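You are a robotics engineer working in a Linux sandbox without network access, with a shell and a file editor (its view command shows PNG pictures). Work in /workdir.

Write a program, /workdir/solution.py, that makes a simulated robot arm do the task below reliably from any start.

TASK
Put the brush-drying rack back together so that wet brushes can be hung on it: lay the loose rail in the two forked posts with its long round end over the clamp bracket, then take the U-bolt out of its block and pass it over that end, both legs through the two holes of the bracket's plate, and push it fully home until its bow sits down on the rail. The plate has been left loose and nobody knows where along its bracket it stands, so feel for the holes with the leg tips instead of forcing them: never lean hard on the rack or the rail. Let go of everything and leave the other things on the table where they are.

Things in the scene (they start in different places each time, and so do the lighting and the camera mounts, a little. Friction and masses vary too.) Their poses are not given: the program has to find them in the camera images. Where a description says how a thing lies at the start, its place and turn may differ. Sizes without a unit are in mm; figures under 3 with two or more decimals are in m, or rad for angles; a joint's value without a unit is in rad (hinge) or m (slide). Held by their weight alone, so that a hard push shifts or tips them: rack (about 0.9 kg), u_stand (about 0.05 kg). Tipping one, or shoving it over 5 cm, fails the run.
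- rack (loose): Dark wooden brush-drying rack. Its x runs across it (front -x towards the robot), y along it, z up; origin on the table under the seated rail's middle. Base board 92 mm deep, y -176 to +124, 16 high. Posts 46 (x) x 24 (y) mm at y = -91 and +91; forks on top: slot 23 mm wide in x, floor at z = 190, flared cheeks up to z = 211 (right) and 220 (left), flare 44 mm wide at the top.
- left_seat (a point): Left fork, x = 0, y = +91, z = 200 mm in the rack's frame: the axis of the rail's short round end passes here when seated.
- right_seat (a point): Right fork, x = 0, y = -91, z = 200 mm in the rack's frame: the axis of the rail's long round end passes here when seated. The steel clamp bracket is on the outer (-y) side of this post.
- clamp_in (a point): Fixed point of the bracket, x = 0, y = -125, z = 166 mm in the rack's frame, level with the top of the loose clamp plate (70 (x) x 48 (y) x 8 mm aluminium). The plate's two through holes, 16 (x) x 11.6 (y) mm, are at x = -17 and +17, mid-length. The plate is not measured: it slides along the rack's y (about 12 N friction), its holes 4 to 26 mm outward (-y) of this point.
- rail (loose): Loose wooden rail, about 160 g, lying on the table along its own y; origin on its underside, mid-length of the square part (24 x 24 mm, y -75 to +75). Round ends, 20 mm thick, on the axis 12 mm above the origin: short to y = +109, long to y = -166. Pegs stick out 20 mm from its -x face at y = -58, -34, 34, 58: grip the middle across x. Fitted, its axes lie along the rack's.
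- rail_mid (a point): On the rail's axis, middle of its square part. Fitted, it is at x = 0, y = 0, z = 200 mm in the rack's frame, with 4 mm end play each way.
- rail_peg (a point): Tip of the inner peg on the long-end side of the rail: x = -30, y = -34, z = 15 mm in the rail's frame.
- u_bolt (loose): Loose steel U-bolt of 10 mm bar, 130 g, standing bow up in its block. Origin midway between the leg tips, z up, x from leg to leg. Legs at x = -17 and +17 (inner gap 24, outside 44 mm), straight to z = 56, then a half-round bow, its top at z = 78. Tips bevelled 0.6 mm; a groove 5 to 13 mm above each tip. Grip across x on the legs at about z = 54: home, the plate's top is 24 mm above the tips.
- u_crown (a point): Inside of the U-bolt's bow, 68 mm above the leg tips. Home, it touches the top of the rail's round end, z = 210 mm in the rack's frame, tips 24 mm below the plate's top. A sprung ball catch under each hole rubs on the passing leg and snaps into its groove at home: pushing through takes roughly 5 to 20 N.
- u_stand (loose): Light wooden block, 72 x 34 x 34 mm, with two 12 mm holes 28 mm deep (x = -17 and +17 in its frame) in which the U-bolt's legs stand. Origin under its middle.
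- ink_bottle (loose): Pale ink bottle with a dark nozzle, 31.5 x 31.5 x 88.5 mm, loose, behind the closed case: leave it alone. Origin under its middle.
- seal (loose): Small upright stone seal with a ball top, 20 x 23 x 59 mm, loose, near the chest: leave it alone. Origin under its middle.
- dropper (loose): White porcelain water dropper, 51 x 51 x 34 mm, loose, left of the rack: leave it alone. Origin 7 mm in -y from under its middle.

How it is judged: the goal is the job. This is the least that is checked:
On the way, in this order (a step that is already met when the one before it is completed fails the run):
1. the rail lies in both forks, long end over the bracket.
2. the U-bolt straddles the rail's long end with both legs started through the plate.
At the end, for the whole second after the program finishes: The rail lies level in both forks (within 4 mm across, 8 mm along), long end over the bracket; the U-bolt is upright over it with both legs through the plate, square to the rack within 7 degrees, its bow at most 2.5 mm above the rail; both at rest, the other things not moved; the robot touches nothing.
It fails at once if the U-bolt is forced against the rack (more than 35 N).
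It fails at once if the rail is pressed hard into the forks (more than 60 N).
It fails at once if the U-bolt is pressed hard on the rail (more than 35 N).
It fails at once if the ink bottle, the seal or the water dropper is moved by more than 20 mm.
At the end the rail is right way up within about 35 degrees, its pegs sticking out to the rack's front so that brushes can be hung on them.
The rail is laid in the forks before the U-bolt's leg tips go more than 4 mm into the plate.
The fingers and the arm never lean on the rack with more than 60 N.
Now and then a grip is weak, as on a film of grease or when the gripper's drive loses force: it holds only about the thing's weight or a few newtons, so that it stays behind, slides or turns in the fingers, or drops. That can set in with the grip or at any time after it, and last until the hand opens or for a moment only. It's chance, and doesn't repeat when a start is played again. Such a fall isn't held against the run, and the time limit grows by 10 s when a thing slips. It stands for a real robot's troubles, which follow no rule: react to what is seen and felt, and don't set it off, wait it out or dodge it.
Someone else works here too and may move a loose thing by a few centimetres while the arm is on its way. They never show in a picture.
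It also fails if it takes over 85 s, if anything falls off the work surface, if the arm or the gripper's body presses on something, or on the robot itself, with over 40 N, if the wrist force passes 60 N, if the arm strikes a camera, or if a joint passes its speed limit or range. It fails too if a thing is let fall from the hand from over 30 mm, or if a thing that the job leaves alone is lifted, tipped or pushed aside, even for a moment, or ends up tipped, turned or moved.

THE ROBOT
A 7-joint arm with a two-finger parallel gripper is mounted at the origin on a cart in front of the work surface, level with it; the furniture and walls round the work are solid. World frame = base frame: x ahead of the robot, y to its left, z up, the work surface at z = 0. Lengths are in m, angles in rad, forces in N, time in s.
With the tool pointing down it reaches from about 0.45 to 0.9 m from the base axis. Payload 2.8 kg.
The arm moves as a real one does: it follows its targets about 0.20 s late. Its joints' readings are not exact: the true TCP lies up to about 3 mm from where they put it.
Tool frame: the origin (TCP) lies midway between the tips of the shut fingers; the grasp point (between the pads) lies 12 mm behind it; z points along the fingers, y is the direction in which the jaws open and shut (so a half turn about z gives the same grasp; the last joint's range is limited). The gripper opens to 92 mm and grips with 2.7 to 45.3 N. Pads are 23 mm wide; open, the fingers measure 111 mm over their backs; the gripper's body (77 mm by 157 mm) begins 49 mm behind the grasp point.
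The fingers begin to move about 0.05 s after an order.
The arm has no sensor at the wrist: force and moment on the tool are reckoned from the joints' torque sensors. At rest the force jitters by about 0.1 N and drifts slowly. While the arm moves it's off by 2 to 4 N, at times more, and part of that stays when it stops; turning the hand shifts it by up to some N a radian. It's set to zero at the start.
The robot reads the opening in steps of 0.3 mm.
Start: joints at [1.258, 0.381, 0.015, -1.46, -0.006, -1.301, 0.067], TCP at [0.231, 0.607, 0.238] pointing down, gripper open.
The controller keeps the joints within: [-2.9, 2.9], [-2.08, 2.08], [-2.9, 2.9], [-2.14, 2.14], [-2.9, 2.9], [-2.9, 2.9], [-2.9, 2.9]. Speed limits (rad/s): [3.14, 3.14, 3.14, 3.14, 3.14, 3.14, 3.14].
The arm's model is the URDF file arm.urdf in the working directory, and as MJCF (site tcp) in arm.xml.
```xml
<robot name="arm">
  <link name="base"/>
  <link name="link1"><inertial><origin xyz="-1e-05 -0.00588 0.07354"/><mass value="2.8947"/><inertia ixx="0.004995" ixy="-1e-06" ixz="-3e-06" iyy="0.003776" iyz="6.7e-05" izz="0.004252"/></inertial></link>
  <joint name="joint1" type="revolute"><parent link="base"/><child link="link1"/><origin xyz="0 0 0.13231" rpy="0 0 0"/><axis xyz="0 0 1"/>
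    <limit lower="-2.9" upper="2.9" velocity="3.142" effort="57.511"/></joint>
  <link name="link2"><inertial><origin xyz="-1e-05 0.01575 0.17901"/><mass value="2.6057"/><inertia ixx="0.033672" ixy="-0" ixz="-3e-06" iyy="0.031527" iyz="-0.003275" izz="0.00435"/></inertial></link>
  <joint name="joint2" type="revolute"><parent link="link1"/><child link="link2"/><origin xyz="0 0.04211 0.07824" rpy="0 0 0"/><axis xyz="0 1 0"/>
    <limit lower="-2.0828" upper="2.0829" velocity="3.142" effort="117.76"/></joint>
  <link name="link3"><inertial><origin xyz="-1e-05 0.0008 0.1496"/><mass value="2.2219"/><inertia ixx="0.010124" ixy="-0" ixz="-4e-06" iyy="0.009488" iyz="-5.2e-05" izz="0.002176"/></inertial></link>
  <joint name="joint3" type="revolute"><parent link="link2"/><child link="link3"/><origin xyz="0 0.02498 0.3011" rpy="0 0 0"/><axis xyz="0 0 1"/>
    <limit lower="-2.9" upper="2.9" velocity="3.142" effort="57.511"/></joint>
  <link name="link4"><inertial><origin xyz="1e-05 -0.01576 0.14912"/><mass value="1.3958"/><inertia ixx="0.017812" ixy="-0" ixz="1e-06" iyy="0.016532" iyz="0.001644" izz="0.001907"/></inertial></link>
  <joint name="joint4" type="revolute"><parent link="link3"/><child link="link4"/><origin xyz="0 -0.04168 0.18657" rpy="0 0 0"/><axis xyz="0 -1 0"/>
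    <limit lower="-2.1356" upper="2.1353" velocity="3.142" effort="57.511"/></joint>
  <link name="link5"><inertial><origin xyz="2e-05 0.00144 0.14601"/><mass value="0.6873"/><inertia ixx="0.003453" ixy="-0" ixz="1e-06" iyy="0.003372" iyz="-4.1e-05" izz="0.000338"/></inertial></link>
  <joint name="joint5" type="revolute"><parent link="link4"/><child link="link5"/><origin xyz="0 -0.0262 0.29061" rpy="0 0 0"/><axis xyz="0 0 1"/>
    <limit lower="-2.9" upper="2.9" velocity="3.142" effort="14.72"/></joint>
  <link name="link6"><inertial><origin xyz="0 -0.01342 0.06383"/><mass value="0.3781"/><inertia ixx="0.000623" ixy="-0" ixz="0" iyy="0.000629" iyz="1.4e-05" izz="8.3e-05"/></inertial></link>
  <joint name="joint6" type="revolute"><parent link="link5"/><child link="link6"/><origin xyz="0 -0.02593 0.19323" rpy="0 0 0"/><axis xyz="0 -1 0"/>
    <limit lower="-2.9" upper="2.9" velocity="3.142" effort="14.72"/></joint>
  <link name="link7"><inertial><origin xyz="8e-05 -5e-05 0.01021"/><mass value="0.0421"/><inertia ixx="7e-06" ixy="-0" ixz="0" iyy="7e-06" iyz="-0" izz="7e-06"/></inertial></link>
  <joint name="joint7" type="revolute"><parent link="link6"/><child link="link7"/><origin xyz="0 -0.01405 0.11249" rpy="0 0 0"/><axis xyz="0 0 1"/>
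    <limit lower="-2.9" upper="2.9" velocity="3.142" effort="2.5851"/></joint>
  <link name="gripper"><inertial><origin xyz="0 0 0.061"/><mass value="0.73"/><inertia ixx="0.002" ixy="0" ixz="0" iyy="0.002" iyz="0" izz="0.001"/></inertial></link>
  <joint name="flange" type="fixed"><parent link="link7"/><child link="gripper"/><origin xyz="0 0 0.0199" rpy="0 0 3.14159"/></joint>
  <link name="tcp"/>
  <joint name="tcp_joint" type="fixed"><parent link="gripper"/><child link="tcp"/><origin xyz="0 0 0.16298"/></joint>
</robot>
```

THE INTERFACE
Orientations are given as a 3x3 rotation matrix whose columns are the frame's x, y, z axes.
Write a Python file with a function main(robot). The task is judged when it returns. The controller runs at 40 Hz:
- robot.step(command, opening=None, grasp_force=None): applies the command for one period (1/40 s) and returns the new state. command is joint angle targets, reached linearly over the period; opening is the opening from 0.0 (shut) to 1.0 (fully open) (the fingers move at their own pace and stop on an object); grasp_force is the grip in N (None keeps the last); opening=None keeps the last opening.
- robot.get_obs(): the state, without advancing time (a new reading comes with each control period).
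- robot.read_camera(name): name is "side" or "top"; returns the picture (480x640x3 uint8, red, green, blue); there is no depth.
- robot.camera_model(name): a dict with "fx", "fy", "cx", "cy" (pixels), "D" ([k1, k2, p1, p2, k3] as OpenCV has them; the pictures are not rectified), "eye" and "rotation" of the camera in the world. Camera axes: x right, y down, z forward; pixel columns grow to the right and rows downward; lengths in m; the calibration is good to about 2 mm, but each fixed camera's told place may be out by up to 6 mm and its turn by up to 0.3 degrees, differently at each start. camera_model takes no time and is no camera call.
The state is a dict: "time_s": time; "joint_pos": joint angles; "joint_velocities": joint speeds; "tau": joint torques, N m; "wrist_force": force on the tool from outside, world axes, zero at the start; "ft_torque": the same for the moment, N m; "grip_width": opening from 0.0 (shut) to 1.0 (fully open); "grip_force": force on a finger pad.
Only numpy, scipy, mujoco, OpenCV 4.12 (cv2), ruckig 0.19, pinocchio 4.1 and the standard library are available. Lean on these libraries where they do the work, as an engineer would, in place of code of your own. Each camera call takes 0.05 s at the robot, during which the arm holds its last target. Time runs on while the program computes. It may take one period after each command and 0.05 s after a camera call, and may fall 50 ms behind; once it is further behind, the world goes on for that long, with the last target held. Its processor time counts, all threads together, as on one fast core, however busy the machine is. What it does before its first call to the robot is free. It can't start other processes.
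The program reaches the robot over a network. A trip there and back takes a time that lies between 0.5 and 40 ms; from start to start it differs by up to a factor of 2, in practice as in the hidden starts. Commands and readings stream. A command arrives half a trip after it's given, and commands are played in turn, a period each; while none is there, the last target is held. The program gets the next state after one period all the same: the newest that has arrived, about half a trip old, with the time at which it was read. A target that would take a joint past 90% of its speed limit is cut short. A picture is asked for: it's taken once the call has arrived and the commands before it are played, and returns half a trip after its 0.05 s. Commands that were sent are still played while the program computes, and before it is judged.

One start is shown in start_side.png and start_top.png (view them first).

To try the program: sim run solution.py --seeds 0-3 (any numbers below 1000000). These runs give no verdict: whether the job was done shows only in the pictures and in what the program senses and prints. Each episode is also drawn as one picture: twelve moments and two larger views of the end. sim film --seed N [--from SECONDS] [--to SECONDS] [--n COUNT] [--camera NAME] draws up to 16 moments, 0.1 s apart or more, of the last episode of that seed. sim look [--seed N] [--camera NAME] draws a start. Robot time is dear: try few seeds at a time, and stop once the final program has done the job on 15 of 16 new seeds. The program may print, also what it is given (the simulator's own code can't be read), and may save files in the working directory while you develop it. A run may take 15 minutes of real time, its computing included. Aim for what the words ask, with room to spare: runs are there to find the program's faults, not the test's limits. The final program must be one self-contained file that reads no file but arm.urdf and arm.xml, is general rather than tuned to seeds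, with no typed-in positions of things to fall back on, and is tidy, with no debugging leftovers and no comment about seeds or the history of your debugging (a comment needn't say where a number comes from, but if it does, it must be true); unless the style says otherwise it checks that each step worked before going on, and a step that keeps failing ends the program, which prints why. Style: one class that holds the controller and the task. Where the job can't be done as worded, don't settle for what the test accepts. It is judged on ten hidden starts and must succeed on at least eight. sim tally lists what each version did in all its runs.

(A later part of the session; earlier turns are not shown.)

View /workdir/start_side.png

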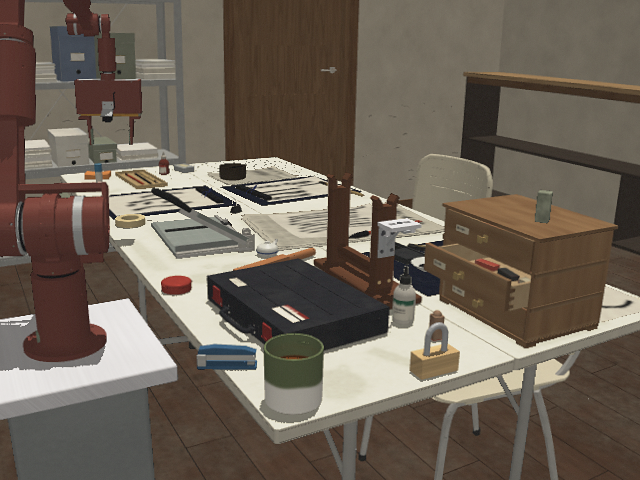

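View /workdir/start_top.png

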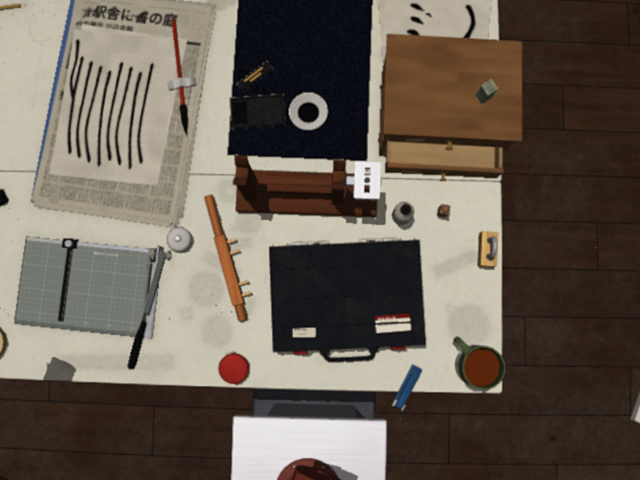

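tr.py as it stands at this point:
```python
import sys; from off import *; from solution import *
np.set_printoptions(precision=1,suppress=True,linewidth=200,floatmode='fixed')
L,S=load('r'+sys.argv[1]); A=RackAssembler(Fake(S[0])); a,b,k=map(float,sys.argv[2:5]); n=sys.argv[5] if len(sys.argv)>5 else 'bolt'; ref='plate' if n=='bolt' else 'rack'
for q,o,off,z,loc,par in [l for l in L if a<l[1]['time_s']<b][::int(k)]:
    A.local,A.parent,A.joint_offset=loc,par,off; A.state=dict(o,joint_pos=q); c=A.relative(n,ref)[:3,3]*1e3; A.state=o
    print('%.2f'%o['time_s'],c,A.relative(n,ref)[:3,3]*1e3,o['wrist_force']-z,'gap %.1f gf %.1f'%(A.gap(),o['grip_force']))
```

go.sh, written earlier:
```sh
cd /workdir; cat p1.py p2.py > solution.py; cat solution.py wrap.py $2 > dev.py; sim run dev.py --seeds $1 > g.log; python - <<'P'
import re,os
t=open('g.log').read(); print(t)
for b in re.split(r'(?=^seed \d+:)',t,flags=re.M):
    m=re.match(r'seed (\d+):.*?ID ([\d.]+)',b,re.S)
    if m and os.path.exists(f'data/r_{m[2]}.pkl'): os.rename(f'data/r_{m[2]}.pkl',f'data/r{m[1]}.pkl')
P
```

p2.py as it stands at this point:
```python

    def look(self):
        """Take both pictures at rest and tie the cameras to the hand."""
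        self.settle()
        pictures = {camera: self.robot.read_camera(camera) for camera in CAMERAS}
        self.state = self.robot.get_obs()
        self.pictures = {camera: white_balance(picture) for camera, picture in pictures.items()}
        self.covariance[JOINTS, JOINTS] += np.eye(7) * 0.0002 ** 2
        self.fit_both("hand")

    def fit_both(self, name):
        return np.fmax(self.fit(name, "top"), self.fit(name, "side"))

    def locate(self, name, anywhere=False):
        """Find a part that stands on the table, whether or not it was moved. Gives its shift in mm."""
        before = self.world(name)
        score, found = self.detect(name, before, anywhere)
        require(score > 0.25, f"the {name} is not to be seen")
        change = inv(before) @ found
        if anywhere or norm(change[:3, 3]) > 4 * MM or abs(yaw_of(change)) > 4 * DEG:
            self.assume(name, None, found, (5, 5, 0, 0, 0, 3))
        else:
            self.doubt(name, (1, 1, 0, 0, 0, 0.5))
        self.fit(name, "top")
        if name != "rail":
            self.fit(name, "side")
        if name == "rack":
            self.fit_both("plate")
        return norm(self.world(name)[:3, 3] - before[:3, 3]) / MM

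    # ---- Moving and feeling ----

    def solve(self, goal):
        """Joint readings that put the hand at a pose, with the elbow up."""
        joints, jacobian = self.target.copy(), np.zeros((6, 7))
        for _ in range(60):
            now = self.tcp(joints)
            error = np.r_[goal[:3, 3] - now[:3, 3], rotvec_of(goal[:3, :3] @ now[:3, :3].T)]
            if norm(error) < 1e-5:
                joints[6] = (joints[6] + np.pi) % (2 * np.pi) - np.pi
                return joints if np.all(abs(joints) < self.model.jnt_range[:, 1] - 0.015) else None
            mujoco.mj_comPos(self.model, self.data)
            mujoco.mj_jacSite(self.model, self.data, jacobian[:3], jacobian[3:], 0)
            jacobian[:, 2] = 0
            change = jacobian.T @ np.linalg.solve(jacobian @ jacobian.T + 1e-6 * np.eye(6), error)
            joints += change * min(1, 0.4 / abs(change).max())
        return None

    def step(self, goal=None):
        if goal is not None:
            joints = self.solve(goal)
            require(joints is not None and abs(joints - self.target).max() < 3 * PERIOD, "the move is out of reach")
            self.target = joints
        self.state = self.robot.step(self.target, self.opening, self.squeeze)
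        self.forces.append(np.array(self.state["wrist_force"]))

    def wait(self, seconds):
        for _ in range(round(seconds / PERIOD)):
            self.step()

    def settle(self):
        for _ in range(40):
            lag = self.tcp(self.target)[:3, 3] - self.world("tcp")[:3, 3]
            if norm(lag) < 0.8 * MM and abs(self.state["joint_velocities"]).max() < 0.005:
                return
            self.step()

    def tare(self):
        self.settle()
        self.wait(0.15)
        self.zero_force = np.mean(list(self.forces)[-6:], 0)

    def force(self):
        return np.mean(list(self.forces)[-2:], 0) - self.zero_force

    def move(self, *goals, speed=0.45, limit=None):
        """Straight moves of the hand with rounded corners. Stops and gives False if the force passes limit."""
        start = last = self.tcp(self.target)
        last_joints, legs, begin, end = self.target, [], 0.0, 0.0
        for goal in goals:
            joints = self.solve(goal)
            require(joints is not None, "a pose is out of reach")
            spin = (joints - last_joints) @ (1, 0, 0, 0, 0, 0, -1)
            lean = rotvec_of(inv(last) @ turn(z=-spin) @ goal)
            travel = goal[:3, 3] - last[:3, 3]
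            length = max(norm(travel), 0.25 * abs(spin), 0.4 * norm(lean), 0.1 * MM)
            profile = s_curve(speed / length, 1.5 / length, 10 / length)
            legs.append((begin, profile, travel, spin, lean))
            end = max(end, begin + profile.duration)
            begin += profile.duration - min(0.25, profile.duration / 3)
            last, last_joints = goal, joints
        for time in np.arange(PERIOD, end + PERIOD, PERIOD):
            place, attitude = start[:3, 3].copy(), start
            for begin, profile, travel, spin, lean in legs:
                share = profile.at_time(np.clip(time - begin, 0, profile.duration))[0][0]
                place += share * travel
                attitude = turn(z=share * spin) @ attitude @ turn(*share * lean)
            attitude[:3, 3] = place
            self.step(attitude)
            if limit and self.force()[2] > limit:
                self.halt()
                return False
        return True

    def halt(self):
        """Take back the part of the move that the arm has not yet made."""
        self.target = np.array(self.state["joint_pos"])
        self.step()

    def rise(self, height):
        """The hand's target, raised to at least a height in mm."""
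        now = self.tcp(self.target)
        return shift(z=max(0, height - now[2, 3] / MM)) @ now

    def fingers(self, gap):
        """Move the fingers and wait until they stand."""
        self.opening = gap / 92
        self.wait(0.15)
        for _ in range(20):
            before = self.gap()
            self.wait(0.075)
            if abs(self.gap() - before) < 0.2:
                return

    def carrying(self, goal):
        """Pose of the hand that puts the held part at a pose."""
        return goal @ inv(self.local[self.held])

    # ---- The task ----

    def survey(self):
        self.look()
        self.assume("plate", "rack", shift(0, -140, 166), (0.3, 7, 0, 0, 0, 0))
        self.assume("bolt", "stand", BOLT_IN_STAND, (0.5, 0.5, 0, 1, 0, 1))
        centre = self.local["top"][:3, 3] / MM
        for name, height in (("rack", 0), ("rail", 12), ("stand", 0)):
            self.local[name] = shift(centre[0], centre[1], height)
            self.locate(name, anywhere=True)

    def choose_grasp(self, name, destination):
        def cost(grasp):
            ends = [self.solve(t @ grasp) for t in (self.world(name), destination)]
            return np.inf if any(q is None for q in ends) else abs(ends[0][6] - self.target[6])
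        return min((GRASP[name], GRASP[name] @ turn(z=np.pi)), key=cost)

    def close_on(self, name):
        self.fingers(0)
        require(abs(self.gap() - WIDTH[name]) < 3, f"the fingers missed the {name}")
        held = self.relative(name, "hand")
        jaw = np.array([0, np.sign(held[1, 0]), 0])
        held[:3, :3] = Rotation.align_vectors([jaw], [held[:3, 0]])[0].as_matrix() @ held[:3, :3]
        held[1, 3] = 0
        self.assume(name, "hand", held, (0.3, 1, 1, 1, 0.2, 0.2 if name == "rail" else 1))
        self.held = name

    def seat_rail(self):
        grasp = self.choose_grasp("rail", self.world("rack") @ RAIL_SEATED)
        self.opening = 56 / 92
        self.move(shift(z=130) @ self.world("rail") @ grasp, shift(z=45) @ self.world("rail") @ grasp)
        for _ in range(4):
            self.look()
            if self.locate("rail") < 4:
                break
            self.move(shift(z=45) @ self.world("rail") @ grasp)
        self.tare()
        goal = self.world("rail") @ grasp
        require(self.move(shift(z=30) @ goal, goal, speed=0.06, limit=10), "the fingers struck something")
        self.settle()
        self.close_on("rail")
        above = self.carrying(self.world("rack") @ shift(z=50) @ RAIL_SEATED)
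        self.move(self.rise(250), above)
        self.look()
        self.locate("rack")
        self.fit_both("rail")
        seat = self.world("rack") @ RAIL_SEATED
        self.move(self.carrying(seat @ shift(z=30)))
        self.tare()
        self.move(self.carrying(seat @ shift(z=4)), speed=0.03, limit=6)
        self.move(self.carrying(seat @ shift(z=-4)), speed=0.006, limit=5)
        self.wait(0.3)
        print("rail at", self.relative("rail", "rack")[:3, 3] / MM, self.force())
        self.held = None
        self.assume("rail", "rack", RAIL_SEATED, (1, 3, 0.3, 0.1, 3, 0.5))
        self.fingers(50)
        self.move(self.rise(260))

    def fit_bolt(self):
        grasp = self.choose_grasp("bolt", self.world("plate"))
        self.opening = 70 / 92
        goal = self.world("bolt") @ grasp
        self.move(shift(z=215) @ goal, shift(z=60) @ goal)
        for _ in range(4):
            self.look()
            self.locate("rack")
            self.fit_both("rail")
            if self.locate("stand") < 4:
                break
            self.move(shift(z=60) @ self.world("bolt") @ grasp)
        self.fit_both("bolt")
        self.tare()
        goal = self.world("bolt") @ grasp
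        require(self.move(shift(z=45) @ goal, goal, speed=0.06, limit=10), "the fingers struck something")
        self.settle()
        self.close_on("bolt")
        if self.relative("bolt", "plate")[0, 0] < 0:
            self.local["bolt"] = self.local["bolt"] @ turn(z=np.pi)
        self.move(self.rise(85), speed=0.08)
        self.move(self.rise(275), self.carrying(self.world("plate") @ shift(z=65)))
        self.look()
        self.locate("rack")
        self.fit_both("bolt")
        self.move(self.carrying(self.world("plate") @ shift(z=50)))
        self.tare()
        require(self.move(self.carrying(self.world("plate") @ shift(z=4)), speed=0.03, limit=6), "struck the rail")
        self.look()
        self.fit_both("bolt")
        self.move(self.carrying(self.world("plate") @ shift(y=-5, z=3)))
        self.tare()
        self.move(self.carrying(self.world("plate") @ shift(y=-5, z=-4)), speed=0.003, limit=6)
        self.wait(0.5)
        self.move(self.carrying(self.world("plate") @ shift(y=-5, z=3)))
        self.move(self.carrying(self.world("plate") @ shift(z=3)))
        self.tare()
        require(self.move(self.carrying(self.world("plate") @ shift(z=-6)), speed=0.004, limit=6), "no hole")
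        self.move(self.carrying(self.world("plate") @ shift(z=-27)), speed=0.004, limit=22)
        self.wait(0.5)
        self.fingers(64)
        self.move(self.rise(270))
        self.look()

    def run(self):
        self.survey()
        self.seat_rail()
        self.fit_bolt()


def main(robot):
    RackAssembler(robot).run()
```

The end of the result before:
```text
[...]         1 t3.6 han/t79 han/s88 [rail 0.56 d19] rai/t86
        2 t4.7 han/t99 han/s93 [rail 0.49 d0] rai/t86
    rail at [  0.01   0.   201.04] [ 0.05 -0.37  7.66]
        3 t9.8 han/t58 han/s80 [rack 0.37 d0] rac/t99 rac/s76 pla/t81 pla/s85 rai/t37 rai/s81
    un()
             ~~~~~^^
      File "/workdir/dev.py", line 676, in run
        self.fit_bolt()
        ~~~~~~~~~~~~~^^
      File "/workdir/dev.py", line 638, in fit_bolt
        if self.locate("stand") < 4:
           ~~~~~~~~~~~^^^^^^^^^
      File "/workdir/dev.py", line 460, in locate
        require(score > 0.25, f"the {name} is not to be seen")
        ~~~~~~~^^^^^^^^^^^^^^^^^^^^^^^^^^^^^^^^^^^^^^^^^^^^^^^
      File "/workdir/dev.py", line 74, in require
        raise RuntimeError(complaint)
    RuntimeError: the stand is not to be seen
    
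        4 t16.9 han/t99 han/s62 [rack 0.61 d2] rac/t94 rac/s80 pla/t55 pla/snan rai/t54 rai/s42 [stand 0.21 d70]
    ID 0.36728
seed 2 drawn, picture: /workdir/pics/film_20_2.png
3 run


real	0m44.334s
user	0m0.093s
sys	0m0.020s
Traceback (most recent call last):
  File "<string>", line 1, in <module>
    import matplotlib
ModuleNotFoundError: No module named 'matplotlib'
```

```bash
cd /workdir; python - <<'E'
s=open('p2.py').read()
a=s.index('    def choose_grasp'); b=s.index('    def close_on')
s=s[:a]+'''    def choose_grasp(self, name, destination):
        """The handiest grasp that reaches both ends. Near the base the hand has to lean about its jaws' axis."""
        options = []
        for lean, flip in product(np.array([0, 8, -8, 16, -16, -24, -32, -40]) * DEG, (0, np.pi)):
            grasp = GRASP[name] @ turn(z=flip) @ shift(z=-10 * abs(np.sin(lean))) @ turn(y=lean)
            ends = [self.solve(t @ grasp, margin=0.05) for t in (self.world(name), destination)]
            if all(joints is not None for joints in ends):
                options.append((10 * abs(lean) + abs(ends[0][6] - self.target[6]), grasp))
        require(options, f"the {name} is out of reach")
        return min(options, key=lambda option: option[0])[1]

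'''+s[b:]
s=s.replace('def solve(self, goal):','def solve(self, goal, margin=0.015):').replace('[:, 1] - 0.015','[:, 1] - margin')
s=s.replace('''        self.move(shift(z=215) @ goal, shift(z=60) @ goal)
''','''        self.move(shift(z=225) @ goal)
''').replace('''            self.move(shift(z=60) @ self.world("bolt") @ grasp)
        self.fit_both("bolt")''','''            self.move(shift(z=225) @ self.world("bolt") @ grasp)
        self.fit_both("bolt")
        self.move(shift(z=55) @ self.world("bolt") @ grasp)
        self.look()
        self.fit("stand","side")
        self.fit("bolt","side")''')
s=s.replace('''                break
            self.move(shift(z=45)''','''                break
            grasp = self.choose_grasp("rail", self.world("rack") @ RAIL_SEATED)
            self.move(shift(z=45)''')
open('p2.py','w').write(s)
E
bash go.sh 0-2; python tr.py 2 10 14 4 rail; python tr.py 2 25 50 6
```

```text
seed 0: ran (41.61 s, 0.86 s of it while the program computed)
  peaks (forces smoothed over 0.04 s; joint_speed as a share of its limit): {'wrist_N': 6.47, 'joint_speed': 0.42}
  printed:
        0 t0.2 han/tnan han/s87 [rack 0.78 d254] rac/t93 rac/s78 pla/t77 pla/s94 [rail 0.84 d225] rai/t97 [stand 0.61 d301] sta/t100 sta/s100
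        1 t3.1 han/t94 han/s85 [rail 0.35 d0] rai/t98
    rail at [  0.11   0.11 201.35] [-0.21  0.05  6.75]
        2 t8.0 han/t40 han/s72 [rack 0.43 d2] rac/t99 rac/s78 pla/t59 pla/s60 rai/t40 rai/s83
        3 t15.0 han/t87 han/s74 [rack 0.76 d2] rac/t95 rac/s78 pla/t72 pla/s83 rai/t53 rai/s54 [stand 0.52 d0] sta/t100 sta/s100 bol/t64 bol/s86
        4 t16.7 han/t90 han/s68 sta/s100 bol/s88
        5 t21.9 han/t89 han/s86 [rack 0.57 d3] rac/t91 rac/s74 pla/tnan pla/s58 bol/tnan bol/s52
        6 t25.1 han/t100 han/s88 bol/tnan bol/s60
        7 t40.2 han/t91 han/s86
    ID 0.38123
seed 1: ran (41.92 s, 1.23 s of it while the program computed)
  peaks (forces smoothed over 0.04 s; joint_speed as a share of its limit): {'wrist_N': 6.49, 'joint_speed': 0.69}
  printed:
        0 t0.1 han/tnan han/s88 [rack 0.79 d221] rac/t92 rac/s74 pla/t85 pla/s91 [rail 0.79 d237] rai/t67 [stand 0.66 d328] sta/t99 sta/s100
        1 t3.6 han/t100 han/s90 [rail 0.49 d0] rai/t66
    rail at [  0.22   0.08 200.72] [ 0.65 -0.54  6.72]
        2 t8.4 han/t68 han/s91 [rack 0.38 d6] rac/t87 rac/s76 pla/t68 pla/s83 rai/t29 rai/s85
        3 t15.4 han/t86 han/s85 [rack 0.79 d0] rac/t87 rac/s68 pla/t73 pla/s74 rai/t53 rai/s64 [stand 0.66 d0] sta/t99 sta/s100 bol/t88 bol/s93
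        4 t17.2 han/t69 han/s75 sta/s100 bol/s91
        5 t22.3 han/t100 han/s91 [rack 0.58 d4] rac/t86 rac/s75 pla/tnan pla/s67 bol/tnan bol/s80
        6 t25.5 han/t89 han/s91 bol/tnan bol/s69
        7 t40.6 han/t100 han/s77
    ID 0.38100
seed 2: ran (43.27 s, 1.08 s of it while the program computed)
  peaks (forces smoothed over 0.04 s; joint_speed as a share of its limit): {'wrist_N': 6.32, 'joint_speed': 0.64}; upsets: ['rail was moved 19 mm at 2.0 s']
  printed:
        0 t0.2 han/tnan han/s83 [rack 0.76 d265] rac/t96 rac/s79 pla/t73 pla/s77 [rail 0.85 d241] rai/t92 [stand 0.71 d261] sta/t100 sta/s84
        1 t3.3 han/t100 han/s91 [rail 0.43 d19] rai/t95
        2 t4.5 han/t100 han/s97 [rail 0.34 d0] rai/t94
    rail at [  0.02   0.14 201.  ] [ 0.01 -0.32  6.9 ]
        3 t9.8 han/t69 han/s85 [rack 0.37 d3] rac/t94 rac/s80 pla/t69 pla/s75 rai/t37 rai/s83
        4 t16.6 han/t91 han/s61 [rack 0.61 d2] rac/t94 rac/s75 pla/t50 pla/s61 rai/t52 rai/s34 [stand 0.47 d0] sta/t100 sta/s83 bol/t83 bol/s94
        5 t18.4 han/t100 han/s61 sta/s84 bol/s93
        6 t23.5 han/t83 han/s76 [rack 0.42 d3] rac/t90 rac/s75 pla/tnan pla/s59 bol/tnan bol/s43
        7 t26.8 han/t94 han/s85 bol/tnan bol/s66
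        8 t41.9 han/t82 han/s75
    ID 0.36728
seed 0 drawn, picture: /workdir/pics/film_23_0.png
seed 1 drawn, picture: /workdir/pics/film_23_1.png
seed 2 drawn, picture: /workdir/pics/film_23_2.png
3 run

10.02 [  0.1   0.0 240.5] [  0.4  -0.2 250.5] [-0.3  0.3 -2.4] gap 23.9 gf 44.8
10.12 [  0.0   0.0 231.9] [  1.9  -0.0 249.2] [ 1.3  0.1 -2.8] gap 23.9 gf 44.8
10.22 [ -0.0   0.0 230.0] [  1.6   0.1 242.7] [ 1.0  0.5 -2.4] gap 23.9 gf 44.8
10.32 [ -0.0   0.0 230.0] [  0.8   0.1 235.9] [ 1.3  0.6 -3.3] gap 23.9 gf 44.8
10.42 [ -0.0   0.0 230.0] [  0.4   0.0 232.4] [ 0.8  0.5 -2.6] gap 23.9 gf 44.8
10.52 [ -0.0   0.0 230.0] [  0.3   0.0 231.1] [ 0.3  0.5 -2.8] gap 23.9 gf 44.8
10.62 [ -0.0   0.0 230.0] [  0.2   0.0 230.6] [ 0.5  0.2 -2.8] gap 23.9 gf 44.8
10.72 [ -0.0   0.0 230.0] [  0.2   0.1 230.3] [ 1.1  0.8 -2.7] gap 23.9 gf 44.8
10.82 [ -0.0   0.0 230.0] [  0.1   0.1 230.2] [ 1.0  0.4 -2.7] gap 23.9 gf 44.8
10.92 [ -0.0  -0.0 228.6] [  0.1   0.1 230.1] [-0.0 -0.4 -0.1] gap 23.9 gf 44.8
11.02 [ -0.0  -0.0 225.6] [  0.1   0.1 229.8] [-0.0 -0.7  0.2] gap 23.9 gf 44.8
11.12 [ -0.0  -0.0 222.6] [  0.1   0.1 228.4] [-0.1  0.1  0.7] gap 23.9 gf 44.8
11.22 [ -0.0  -0.0 219.6] [  0.0   0.1 226.0] [-0.3  0.2  0.9] gap 23.9 gf 44.8
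11.32 [ -0.0  -0.0 216.6] [  0.0   0.1 223.3] [-0.7 -0.6  1.1] gap 23.9 gf 44.8
11.42 [ -0.0  -0.0 213.6] [  0.0   0.1 220.3] [-0.6 -0.0  1.0] gap 23.9 gf 44.8
11.52 [ -0.0  -0.0 210.6] [  0.0   0.1 217.4] [-0.1 -0.3 -0.2] gap 23.9 gf 44.8
11.62 [ -0.0  -0.0 207.6] [  0.0   0.1 214.4] [-0.6  0.7 -0.2] gap 23.9 gf 44.8
11.72 [ -0.0  -0.0 204.7] [  0.0   0.1 211.4] [ 0.3 -0.4  0.3] gap 23.9 gf 44.8
11.82 [ -0.0   0.0 204.0] [  0.0   0.1 208.5] [ 0.6 -0.0  1.0] gap 23.9 gf 44.8
11.92 [ -0.0  -0.0 203.5] [ -0.1   0.1 206.0] [ 0.2 -0.2  0.8] gap 23.9 gf 44.8
12.02 [ -0.0  -0.0 202.9] [ -0.0   0.1 204.7] [ 0.4 -0.1  0.8] gap 23.9 gf 44.8
12.12 [ -0.0  -0.0 202.3] [  0.0   0.1 203.9] [ 0.3 -0.1 -0.1] gap 23.9 gf 44.8
12.22 [ -0.0  -0.0 201.7] [  0.0   0.2 203.2] [ 0.4 -0.1  0.2] gap 23.9 gf 44.8
12.32 [ -0.0  -0.0 201.1] [  0.0   0.1 202.6] [ 0.4 -0.2  0.1] gap 23.9 gf 44.8
12.42 [ -0.0  -0.0 200.5] [  0.0   0.1 201.9] [ 0.4 -0.3  0.3] gap 23.9 gf 44.8
12.52 [ -0.0  -0.0 199.9] [  0.0   0.1 201.3] [ 0.7 -0.3  0.0] gap 23.9 gf 44.8
12.62 [ -0.0  -0.0 199.3] [  0.0   0.1 201.1] [-0.0 -0.2  1.8] gap 23.9 gf 44.8
12.72 [ -0.0  -0.0 198.7] [  0.0   0.1 201.1] [-0.0 -0.3  3.5] gap 23.9 gf 44.8
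12.82 [ -0.0  -0.0 198.1] [  0.0   0.1 201.0] [-0.1 -0.3  5.5] gap 23.9 gf 44.8
12.92 [  0.0   0.1 201.0] [  0.0   0.1 201.0] [-1.1 -0.4  7.8] gap 23.9 gf 44.9
13.02 [  0.0   0.1 201.0] [  0.0   0.1 201.0] [-0.7 -0.4  7.5] gap 23.9 gf 44.9
13.12 [  0.0   0.1 201.0] [  0.0   0.1 201.0] [ 0.0 -0.3  6.9] gap 23.9 gf 44.8
13.22 [  0.0   0.0 200.0] [  0.0   0.0 200.0] [-0.0 -0.3  6.8] gap 23.9 gf 44.8
13.32 [  0.0   0.0 200.0] [  0.0   0.0 200.0] [1.8 0.5 1.0] gap 36.0 gf 0.0
13.42 [  0.0   0.0 200.0] [  0.0   0.0 200.0] [-0.0 -0.6  1.8] gap 48.1 gf 0.0
13.52 [  0.0   0.0 200.0] [  0.0   0.0 200.0] [-0.6 -0.3  2.0] gap 49.7 gf 0.0
13.62 [  0.0   0.0 200.0] [  0.0   0.0 200.0] [-0.2  0.0  1.6] gap 50.0 gf 0.0
13.72 [  0.0   0.0 200.0] [  0.0   0.0 200.0] [0.1 0.1 1.4] gap 50.0 gf 0.0
13.82 [  0.0   0.0 200.0] [  0.0   0.0 200.0] [0.4 0.1 1.2] gap 50.0 gf 0.0
13.92 [  0.0   0.0 200.0] [  0.0   0.0 200.0] [ 0.7 -0.1  0.3] gap 50.0 gf 0.0
25.02 [-0.0  0.0 39.6] [ 0.0 -0.0 46.0] [-0.0 -0.1 -0.6] gap 43.3 gf 45.0
25.18 [-0.0  0.0 35.1] [-0.0 -0.0 41.8] [ 0.1  0.3 -1.3] gap 43.3 gf 45.0
25.32 [-0.0  0.0 30.6] [ 0.0  0.0 37.4] [-0.4  0.5 -1.6] gap 43.3 gf 45.0
25.48 [-0.0  0.0 26.1] [ 0.0  0.0 32.9] [-1.8  0.8  0.3] gap 43.3 gf 45.0
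25.62 [-0.0  0.0 21.6] [ 0.0  0.0 28.4] [-0.9  0.2  0.2] gap 43.3 gf 45.0
25.77 [-0.0  0.0 17.1] [ 0.0  0.0 23.9] [-0.5  0.3  0.3] gap 43.3 gf 45.0
25.93 [-0.0  0.0 12.6] [ 0.0  0.0 19.5] [0.7 0.1 0.2] gap 43.3 gf 45.0
26.07 [-0.0  0.0  8.1] [ 0.0  0.1 14.9] [ 0.2  0.0 -0.2] gap 43.3 gf 45.0
26.23 [-0.0  0.0  4.1] [ 0.0  0.1 10.4] [-0.7 -0.0 -0.2] gap 43.3 gf 45.0
26.38 [-0.0  0.0  4.0] [-0.0  0.1  6.3] [-1.3 -0.3 -0.8] gap 43.3 gf 45.0
26.52 [-0.0  0.0  4.0] [0.0 0.1 4.6] [-1.0 -0.3 -1.1] gap 43.3 gf 45.0
26.86 [ 0.2 -0.4  3.3] [ 0.2 -0.2  3.4] [-1.5 -1.2 -0.5] gap 43.3 gf 45.0
27.01 [ 0.0 -4.8  3.0] [ 0.1 -0.3  3.3] [-1.4 -1.0 -0.5] gap 43.3 gf 45.0
27.16 [-0.0 -5.0  3.0] [-0.4 -2.8  2.7] [-0.4  0.0 -0.8] gap 43.3 gf 45.0
27.31 [-0.0 -5.0  3.0] [-0.9 -5.3  2.3] [-1.1  0.4 -0.2] gap 43.3 gf 45.0
27.46 [-0.0 -5.0  3.0] [-1.3 -7.0  2.3] [-1.0 -0.8 -0.1] gap 43.3 gf 45.0
27.61 [-0.0 -5.0  3.0] [-1.1 -6.2  2.3] [-0.8 -0.3 -0.1] gap 43.3 gf 45.0
27.76 [-0.0 -5.0  3.0] [-0.8 -6.0  2.5] [-0.6  0.3  0.1] gap 43.3 gf 45.0
27.91 [-0.0 -5.0  3.0] [-0.4 -5.6  2.8] [-0.7 -0.0  0.1] gap 43.3 gf 45.0
28.06 [-0.0 -5.0  3.0] [-0.2 -5.3  2.9] [-0.4  0.4 -0.5] gap 43.3 gf 45.0
28.21 [-0.0 -5.0  2.6] [-0.1 -5.2  3.0] [0.2 0.2 0.1] gap 43.3 gf 45.0
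28.36 [-0.0 -5.0  2.2] [ 0.0 -5.2  2.9] [0.2 0.1 0.1] gap 43.3 gf 45.0
28.51 [-0.0 -5.0  1.7] [ 0.3 -5.2  2.7] [ 0.5 -0.2 -0.1] gap 43.3 gf 45.0
28.66 [-0.0 -5.0  1.3] [ 0.5 -5.2  2.5] [ 0.8 -0.4  0.2] gap 43.3 gf 45.0
28.81 [-0.0 -5.0  0.8] [ 0.8 -5.3  2.3] [ 1.1 -0.4  0.6] gap 43.3 gf 45.0
28.96 [-0.0 -5.0  0.4] [ 1.0 -5.3  2.0] [ 0.8 -0.1  0.6] gap 43.3 gf 45.0
29.11 [-0.0 -5.0 -0.1] [ 0.5 -5.2  1.1] [ 0.9 -0.7  0.2] gap 43.3 gf 45.0
29.26 [-0.0 -5.0 -0.5] [ 0.3 -5.2  0.6] [ 0.3 -0.8  1.6] gap 43.3 gf 45.0
29.41 [-0.0 -5.0 -1.0] [ 0.3 -5.2  0.6] [ 0.3 -0.8  3.0] gap 43.3 gf 45.0
29.56 [-0.0 -5.0 -1.4] [ 0.3 -5.2  0.5] [ 0.2 -0.8  5.1] gap 43.3 gf 45.0
29.71 [ 0.3 -5.2  0.5] [ 0.3 -5.1  0.4] [ 0.1 -0.8  7.3] gap 43.3 gf 45.0
29.86 [ 0.3 -5.2  0.5] [ 0.3 -5.1  0.4] [ 0.1 -0.9  7.6] gap 43.3 gf 45.0
30.01 [ 0.3 -5.2  0.5] [ 0.3 -5.1  0.4] [ 0.1 -0.8  7.6] gap 43.3 gf 45.0
30.16 [ 0.3 -5.2  0.5] [ 0.3 -5.1  0.4] [ 0.1 -0.8  7.6] gap 43.3 gf 45.0
30.31 [ 0.1 -5.0  2.3] [ 0.3 -5.1  0.4] [ 0.2 -0.9  7.6] gap 43.3 gf 45.0
30.46 [-0.0 -4.8  3.0] [ 0.3 -5.1  0.4] [ 0.1 -0.9  7.6] gap 43.3 gf 45.0
30.61 [-0.0 -0.2  3.0] [ 0.0 -5.0  0.5] [ 1.0 -1.0  5.3] gap 43.3 gf 45.0
30.76 [-0.0 -0.0  3.0] [-0.8 -3.4  0.5] [ 0.3 -0.3  3.2] gap 43.3 gf 45.0
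30.91 [-0.0 -0.0  3.0] [-0.6 -0.8  0.5] [ 0.4 -0.7  0.1] gap 43.3 gf 45.0
31.06 [-0.0 -0.0  3.0] [-0.3  0.8  1.5] [ 0.5 -0.4 -0.0] gap 43.3 gf 45.0
31.21 [-0.0 -0.0  3.0] [-0.1  1.8  2.2] [ 0.0 -0.6 -0.4] gap 43.3 gf 45.0
31.36 [-0.0 -0.0  3.0] [-0.0  1.9  2.5] [ 0.4 -0.3 -0.6] gap 43.3 gf 45.0
31.51 [-0.0 -0.0  3.0] [-0.1  1.5  2.6] [ 0.6  0.0 -0.9] gap 43.3 gf 45.0
31.66 [-0.0 -0.0  3.0] [-0.3  0.8  2.6] [ 0.3  0.5 -0.3] gap 43.3 gf 45.0
31.81 [-0.0 -0.0  3.0] [-0.4  0.3  2.6] [ 0.4  0.8 -0.5] gap 43.3 gf 45.0
31.96 [-0.0 -0.0  2.6] [-0.4  0.1  2.6] [-0.2  0.3 -0.2] gap 43.3 gf 45.0
32.11 [-0.0 -0.0  2.0] [-0.5  0.0  2.6] [-0.2  0.2 -0.2] gap 43.3 gf 45.0
32.26 [-0.0 -0.0  1.4] [-0.2 -0.0  2.6] [-0.2  0.5 -0.3] gap 43.3 gf 45.0
32.41 [-0.0 -0.0  0.8] [ 0.3 -0.1  2.6] [-0.5 -0.1 -0.3] gap 43.3 gf 45.0
32.56 [-0.0 -0.0  0.2] [ 0.7 -0.2  2.6] [-1.2 -0.3  0.1] gap 43.3 gf 45.0
32.71 [-0.0 -0.0 -0.4] [ 1.1 -0.2  2.6] [-1.1 -0.2  0.2] gap 43.3 gf 45.0
32.86 [-0.0 -0.0 -1.0] [ 1.0 -0.2  1.8] [-0.7  0.2  0.5] gap 43.3 gf 45.0
33.01 [-0.0 -0.0 -1.6] [ 0.4 -0.1  0.2] [-0.6 -0.3  0.6] gap 43.3 gf 45.0
33.16 [-0.0 -0.0 -2.2] [ 0.2 -0.1 -1.0] [-1.1 -0.5  0.6] gap 43.3 gf 45.0
33.31 [-0.0 -0.0 -2.8] [ 0.1 -0.1 -1.8] [-1.0 -0.8  0.8] gap 43.3 gf 45.0
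33.46 [-0.0 -0.0 -3.4] [ 0.0 -0.1 -2.5] [-1.0 -0.6  0.4] gap 43.3 gf 45.0
33.61 [-0.0 -0.0 -4.0] [ 0.0 -0.1 -3.1] [-1.0 -0.3  0.9] gap 43.3 gf 45.0
33.76 [-0.0 -0.0 -4.6] [-0.0 -0.1 -3.7] [-0.9 -0.9  1.2] gap 43.3 gf 45.0
33.91 [-0.0  0.0 -5.2] [-0.0 -0.1 -4.3] [-0.9 -0.9  0.9] gap 43.3 gf 45.0
34.06 [-0.0  0.0 -5.8] [-0.0 -0.0 -4.9] [ 0.0 -1.0  0.6] gap 43.3 gf 45.0
34.21 [-0.0  0.0 -6.2] [-0.0 -0.0 -5.5] [-0.1 -0.9  0.2] gap 43.3 gf 45.0
34.36 [-0.0  0.0 -6.8] [-0.0 -0.0 -6.0] [-0.2 -0.9  0.1] gap 43.3 gf 45.0
34.51 [-0.0  0.0 -7.4] [-0.0 -0.1 -6.5] [ 0.1 -1.0  0.1] gap 43.3 gf 45.0
34.66 [-0.0  0.0 -8.0] [-0.0 -0.0 -7.1] [-0.4 -0.6 -0.1] gap 43.3 gf 45.0
34.81 [-0.0  0.0 -8.6] [-0.0 -0.0 -7.7] [-0.5 -0.9 -0.2] gap 43.3 gf 45.0
34.96 [-0.0  0.0 -9.2] [-0.0 -0.0 -8.3] [-0.4 -1.0 -0.2] gap 43.3 gf 45.0
35.11 [-0.0  0.0 -9.8] [-0.0 -0.0 -8.9] [-0.6 -1.0 -0.2] gap 43.3 gf 45.0
35.26 [ -0.0   0.0 -10.4] [-0.0 -0.0 -9.5] [ 0.0 -0.7  0.2] gap 43.3 gf 45.0
35.41 [ -0.0   0.0 -11.0] [ -0.0  -0.0 -10.1] [-0.1 -1.4 -0.2] gap 43.3 gf 45.0
35.56 [ -0.0   0.0 -11.6] [ -0.0  -0.0 -10.7] [-0.2 -1.1 -0.2] gap 43.3 gf 45.0
35.71 [ -0.0   0.0 -12.2] [ -0.0  -0.0 -11.3] [ 0.5 -0.9 -0.1] gap 43.3 gf 45.0
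35.86 [ -0.0   0.0 -12.8] [ -0.1  -0.0 -11.9] [ 0.8 -0.6  0.4] gap 43.3 gf 45.0
36.01 [ -0.0   0.0 -13.4] [ -0.8   0.1 -12.5] [ 0.7 -0.3  0.4] gap 43.3 gf 45.0
36.16 [ -0.0   0.0 -14.0] [ -0.8   0.0 -12.9] [-0.2 -0.0  0.9] gap 43.3 gf 45.0
36.31 [ -0.0   0.0 -14.6] [ -0.6  -0.2 -13.3] [-0.9 -0.1  2.1] gap 43.3 gf 45.0
36.46 [ -0.0   0.0 -15.2] [ -0.5  -0.7 -14.2] [-2.0 -0.3  2.5] gap 43.3 gf 45.0
36.61 [ -0.0   0.0 -15.8] [ -0.4  -0.8 -14.6] [-2.5 -0.7  3.0] gap 43.3 gf 45.0
36.76 [ -0.0   0.0 -16.4] [ -0.3  -1.0 -15.2] [-2.3 -0.3  3.6] gap 43.3 gf 45.0
36.91 [ -0.0   0.0 -17.0] [ -0.3  -1.2 -15.8] [-2.0 -1.0  4.0] gap 43.3 gf 45.0
37.06 [ -0.0   0.0 -17.6] [ -0.1  -1.1 -16.5] [-1.9 -1.3  4.2] gap 43.3 gf 45.0
37.21 [ -0.0   0.0 -18.2] [ -0.1  -0.9 -17.2] [-1.4 -1.3  3.8] gap 43.3 gf 45.0
37.36 [ -0.0   0.0 -18.8] [ -0.2  -0.3 -18.5] [-1.0 -0.4  2.3] gap 43.3 gf 45.0
37.51 [ -0.0   0.0 -19.4] [ -0.3  -0.1 -19.3] [-0.9 -0.9  1.0] gap 43.3 gf 45.0
37.66 [ -0.0   0.0 -20.0] [ -0.5  -0.1 -20.1] [-0.5 -1.3  0.6] gap 43.3 gf 45.0
37.81 [ -0.0   0.0 -20.6] [ -0.4  -0.1 -20.2] [-0.9 -1.4  0.8] gap 43.3 gf 45.0
37.96 [ -0.0   0.0 -21.2] [ -0.3  -0.0 -20.5] [-1.4 -1.5  0.8] gap 43.3 gf 45.0
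38.11 [ -0.0   0.0 -21.8] [ -0.2   0.2 -21.3] [-0.8 -1.4 -0.8] gap 43.3 gf 45.0
38.26 [ -0.0   0.0 -22.4] [ -0.2   0.3 -21.7] [-1.2 -1.2 -0.2] gap 43.3 gf 45.0
38.41 [ -0.0   0.0 -23.0] [  0.0   0.4 -22.0] [-1.9 -0.9  0.4] gap 43.3 gf 45.0
38.56 [ -0.0   0.0 -23.6] [  0.1   0.4 -22.4] [-1.9 -0.5  0.7] gap 43.3 gf 45.0
38.71 [ -0.0   0.0 -24.2] [  0.2   0.4 -23.0] [-1.9 -0.4  1.2] gap 43.3 gf 45.0
38.86 [ -0.0   0.0 -24.8] [  0.3   0.4 -23.4] [-2.3  0.4  2.8] gap 43.3 gf 45.0
39.01 [ -0.0   0.0 -25.4] [  0.3   0.3 -23.7] [-2.6  0.5  4.3] gap 43.3 gf 45.0
39.16 [ -0.0   0.0 -26.0] [  0.4   0.1 -24.2] [-3.2 -0.0  5.0] gap 43.3 gf 45.0
39.31 [ -0.0   0.0 -26.6] [  0.3  -0.2 -24.9] [-3.7 -1.1  5.5] gap 43.3 gf 45.0
39.46 [ -0.0   0.0 -27.0] [  0.2  -0.7 -25.7] [-2.8 -1.8  5.5] gap 43.3 gf 45.0
39.61 [ -0.0   0.0 -27.0] [  0.3  -0.8 -26.1] [-2.7 -1.8  6.2] gap 43.3 gf 45.0
39.76 [ -0.0   0.0 -27.0] [  0.3  -0.8 -26.1] [-2.9 -1.9  6.6] gap 43.3 gf 45.0
39.91 [ -0.0   0.0 -27.0] [  0.3  -0.9 -26.1] [-3.0 -1.8  6.6] gap 43.3 gf 45.0
40.06 [ -0.0   0.0 -27.0] [  0.7  -0.7 -26.5] [-0.4 -1.4  1.2] gap 46.2 gf 0.0
40.21 [ -0.0   0.0 -27.0] [  2.4   3.4 -28.2] [-0.2 -0.4  1.6] gap 63.1 gf 0.0
40.36 [ -0.0   0.0 -27.0] [  1.2   2.2 -28.3] [ 0.1 -0.6  1.5] gap 64.0 gf 0.0
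40.51 [ -0.0   0.0 -23.7] [  0.5   1.5 -28.3] [-0.3 -0.7  1.1] gap 64.0 gf 0.0
40.66 [-0.0  0.0  3.3] [ -1.4   1.3 -28.2] [-0.3  0.1  0.4] gap 64.0 gf 0.0
40.81 [-0.0  0.0 43.6] [ -2.4   0.6 -12.1] [-0.7  0.5  0.9] gap 64.0 gf 0.0
40.96 [-0.0  0.0 65.5] [-0.4 -0.5 21.6] [ 0.6 -0.5  0.9] gap 64.0 gf 0.0
41.11 [-0.0  0.0 67.0] [ 0.2 -0.7 50.0] [-0.9 -1.5  2.4] gap 64.0 gf 0.0
41.26 [-0.0  0.0 67.0] [-0.1 -0.5 61.6] [ 0.0 -0.1  1.7] gap 64.0 gf 0.0
41.41 [-0.0  0.0 67.0] [-0.4 -0.7 65.0] [-0.5 -0.5  0.8] gap 64.0 gf 0.0
41.56 [-0.0  0.0 67.0] [-0.3 -0.8 66.2] [ 0.2 -0.8  0.5] gap 64.0 gf 0.0
41.71 [-0.0  0.0 67.0] [-0.2 -0.4 66.7] [-0.2 -0.5  0.6] gap 64.0 gf 0.0
```

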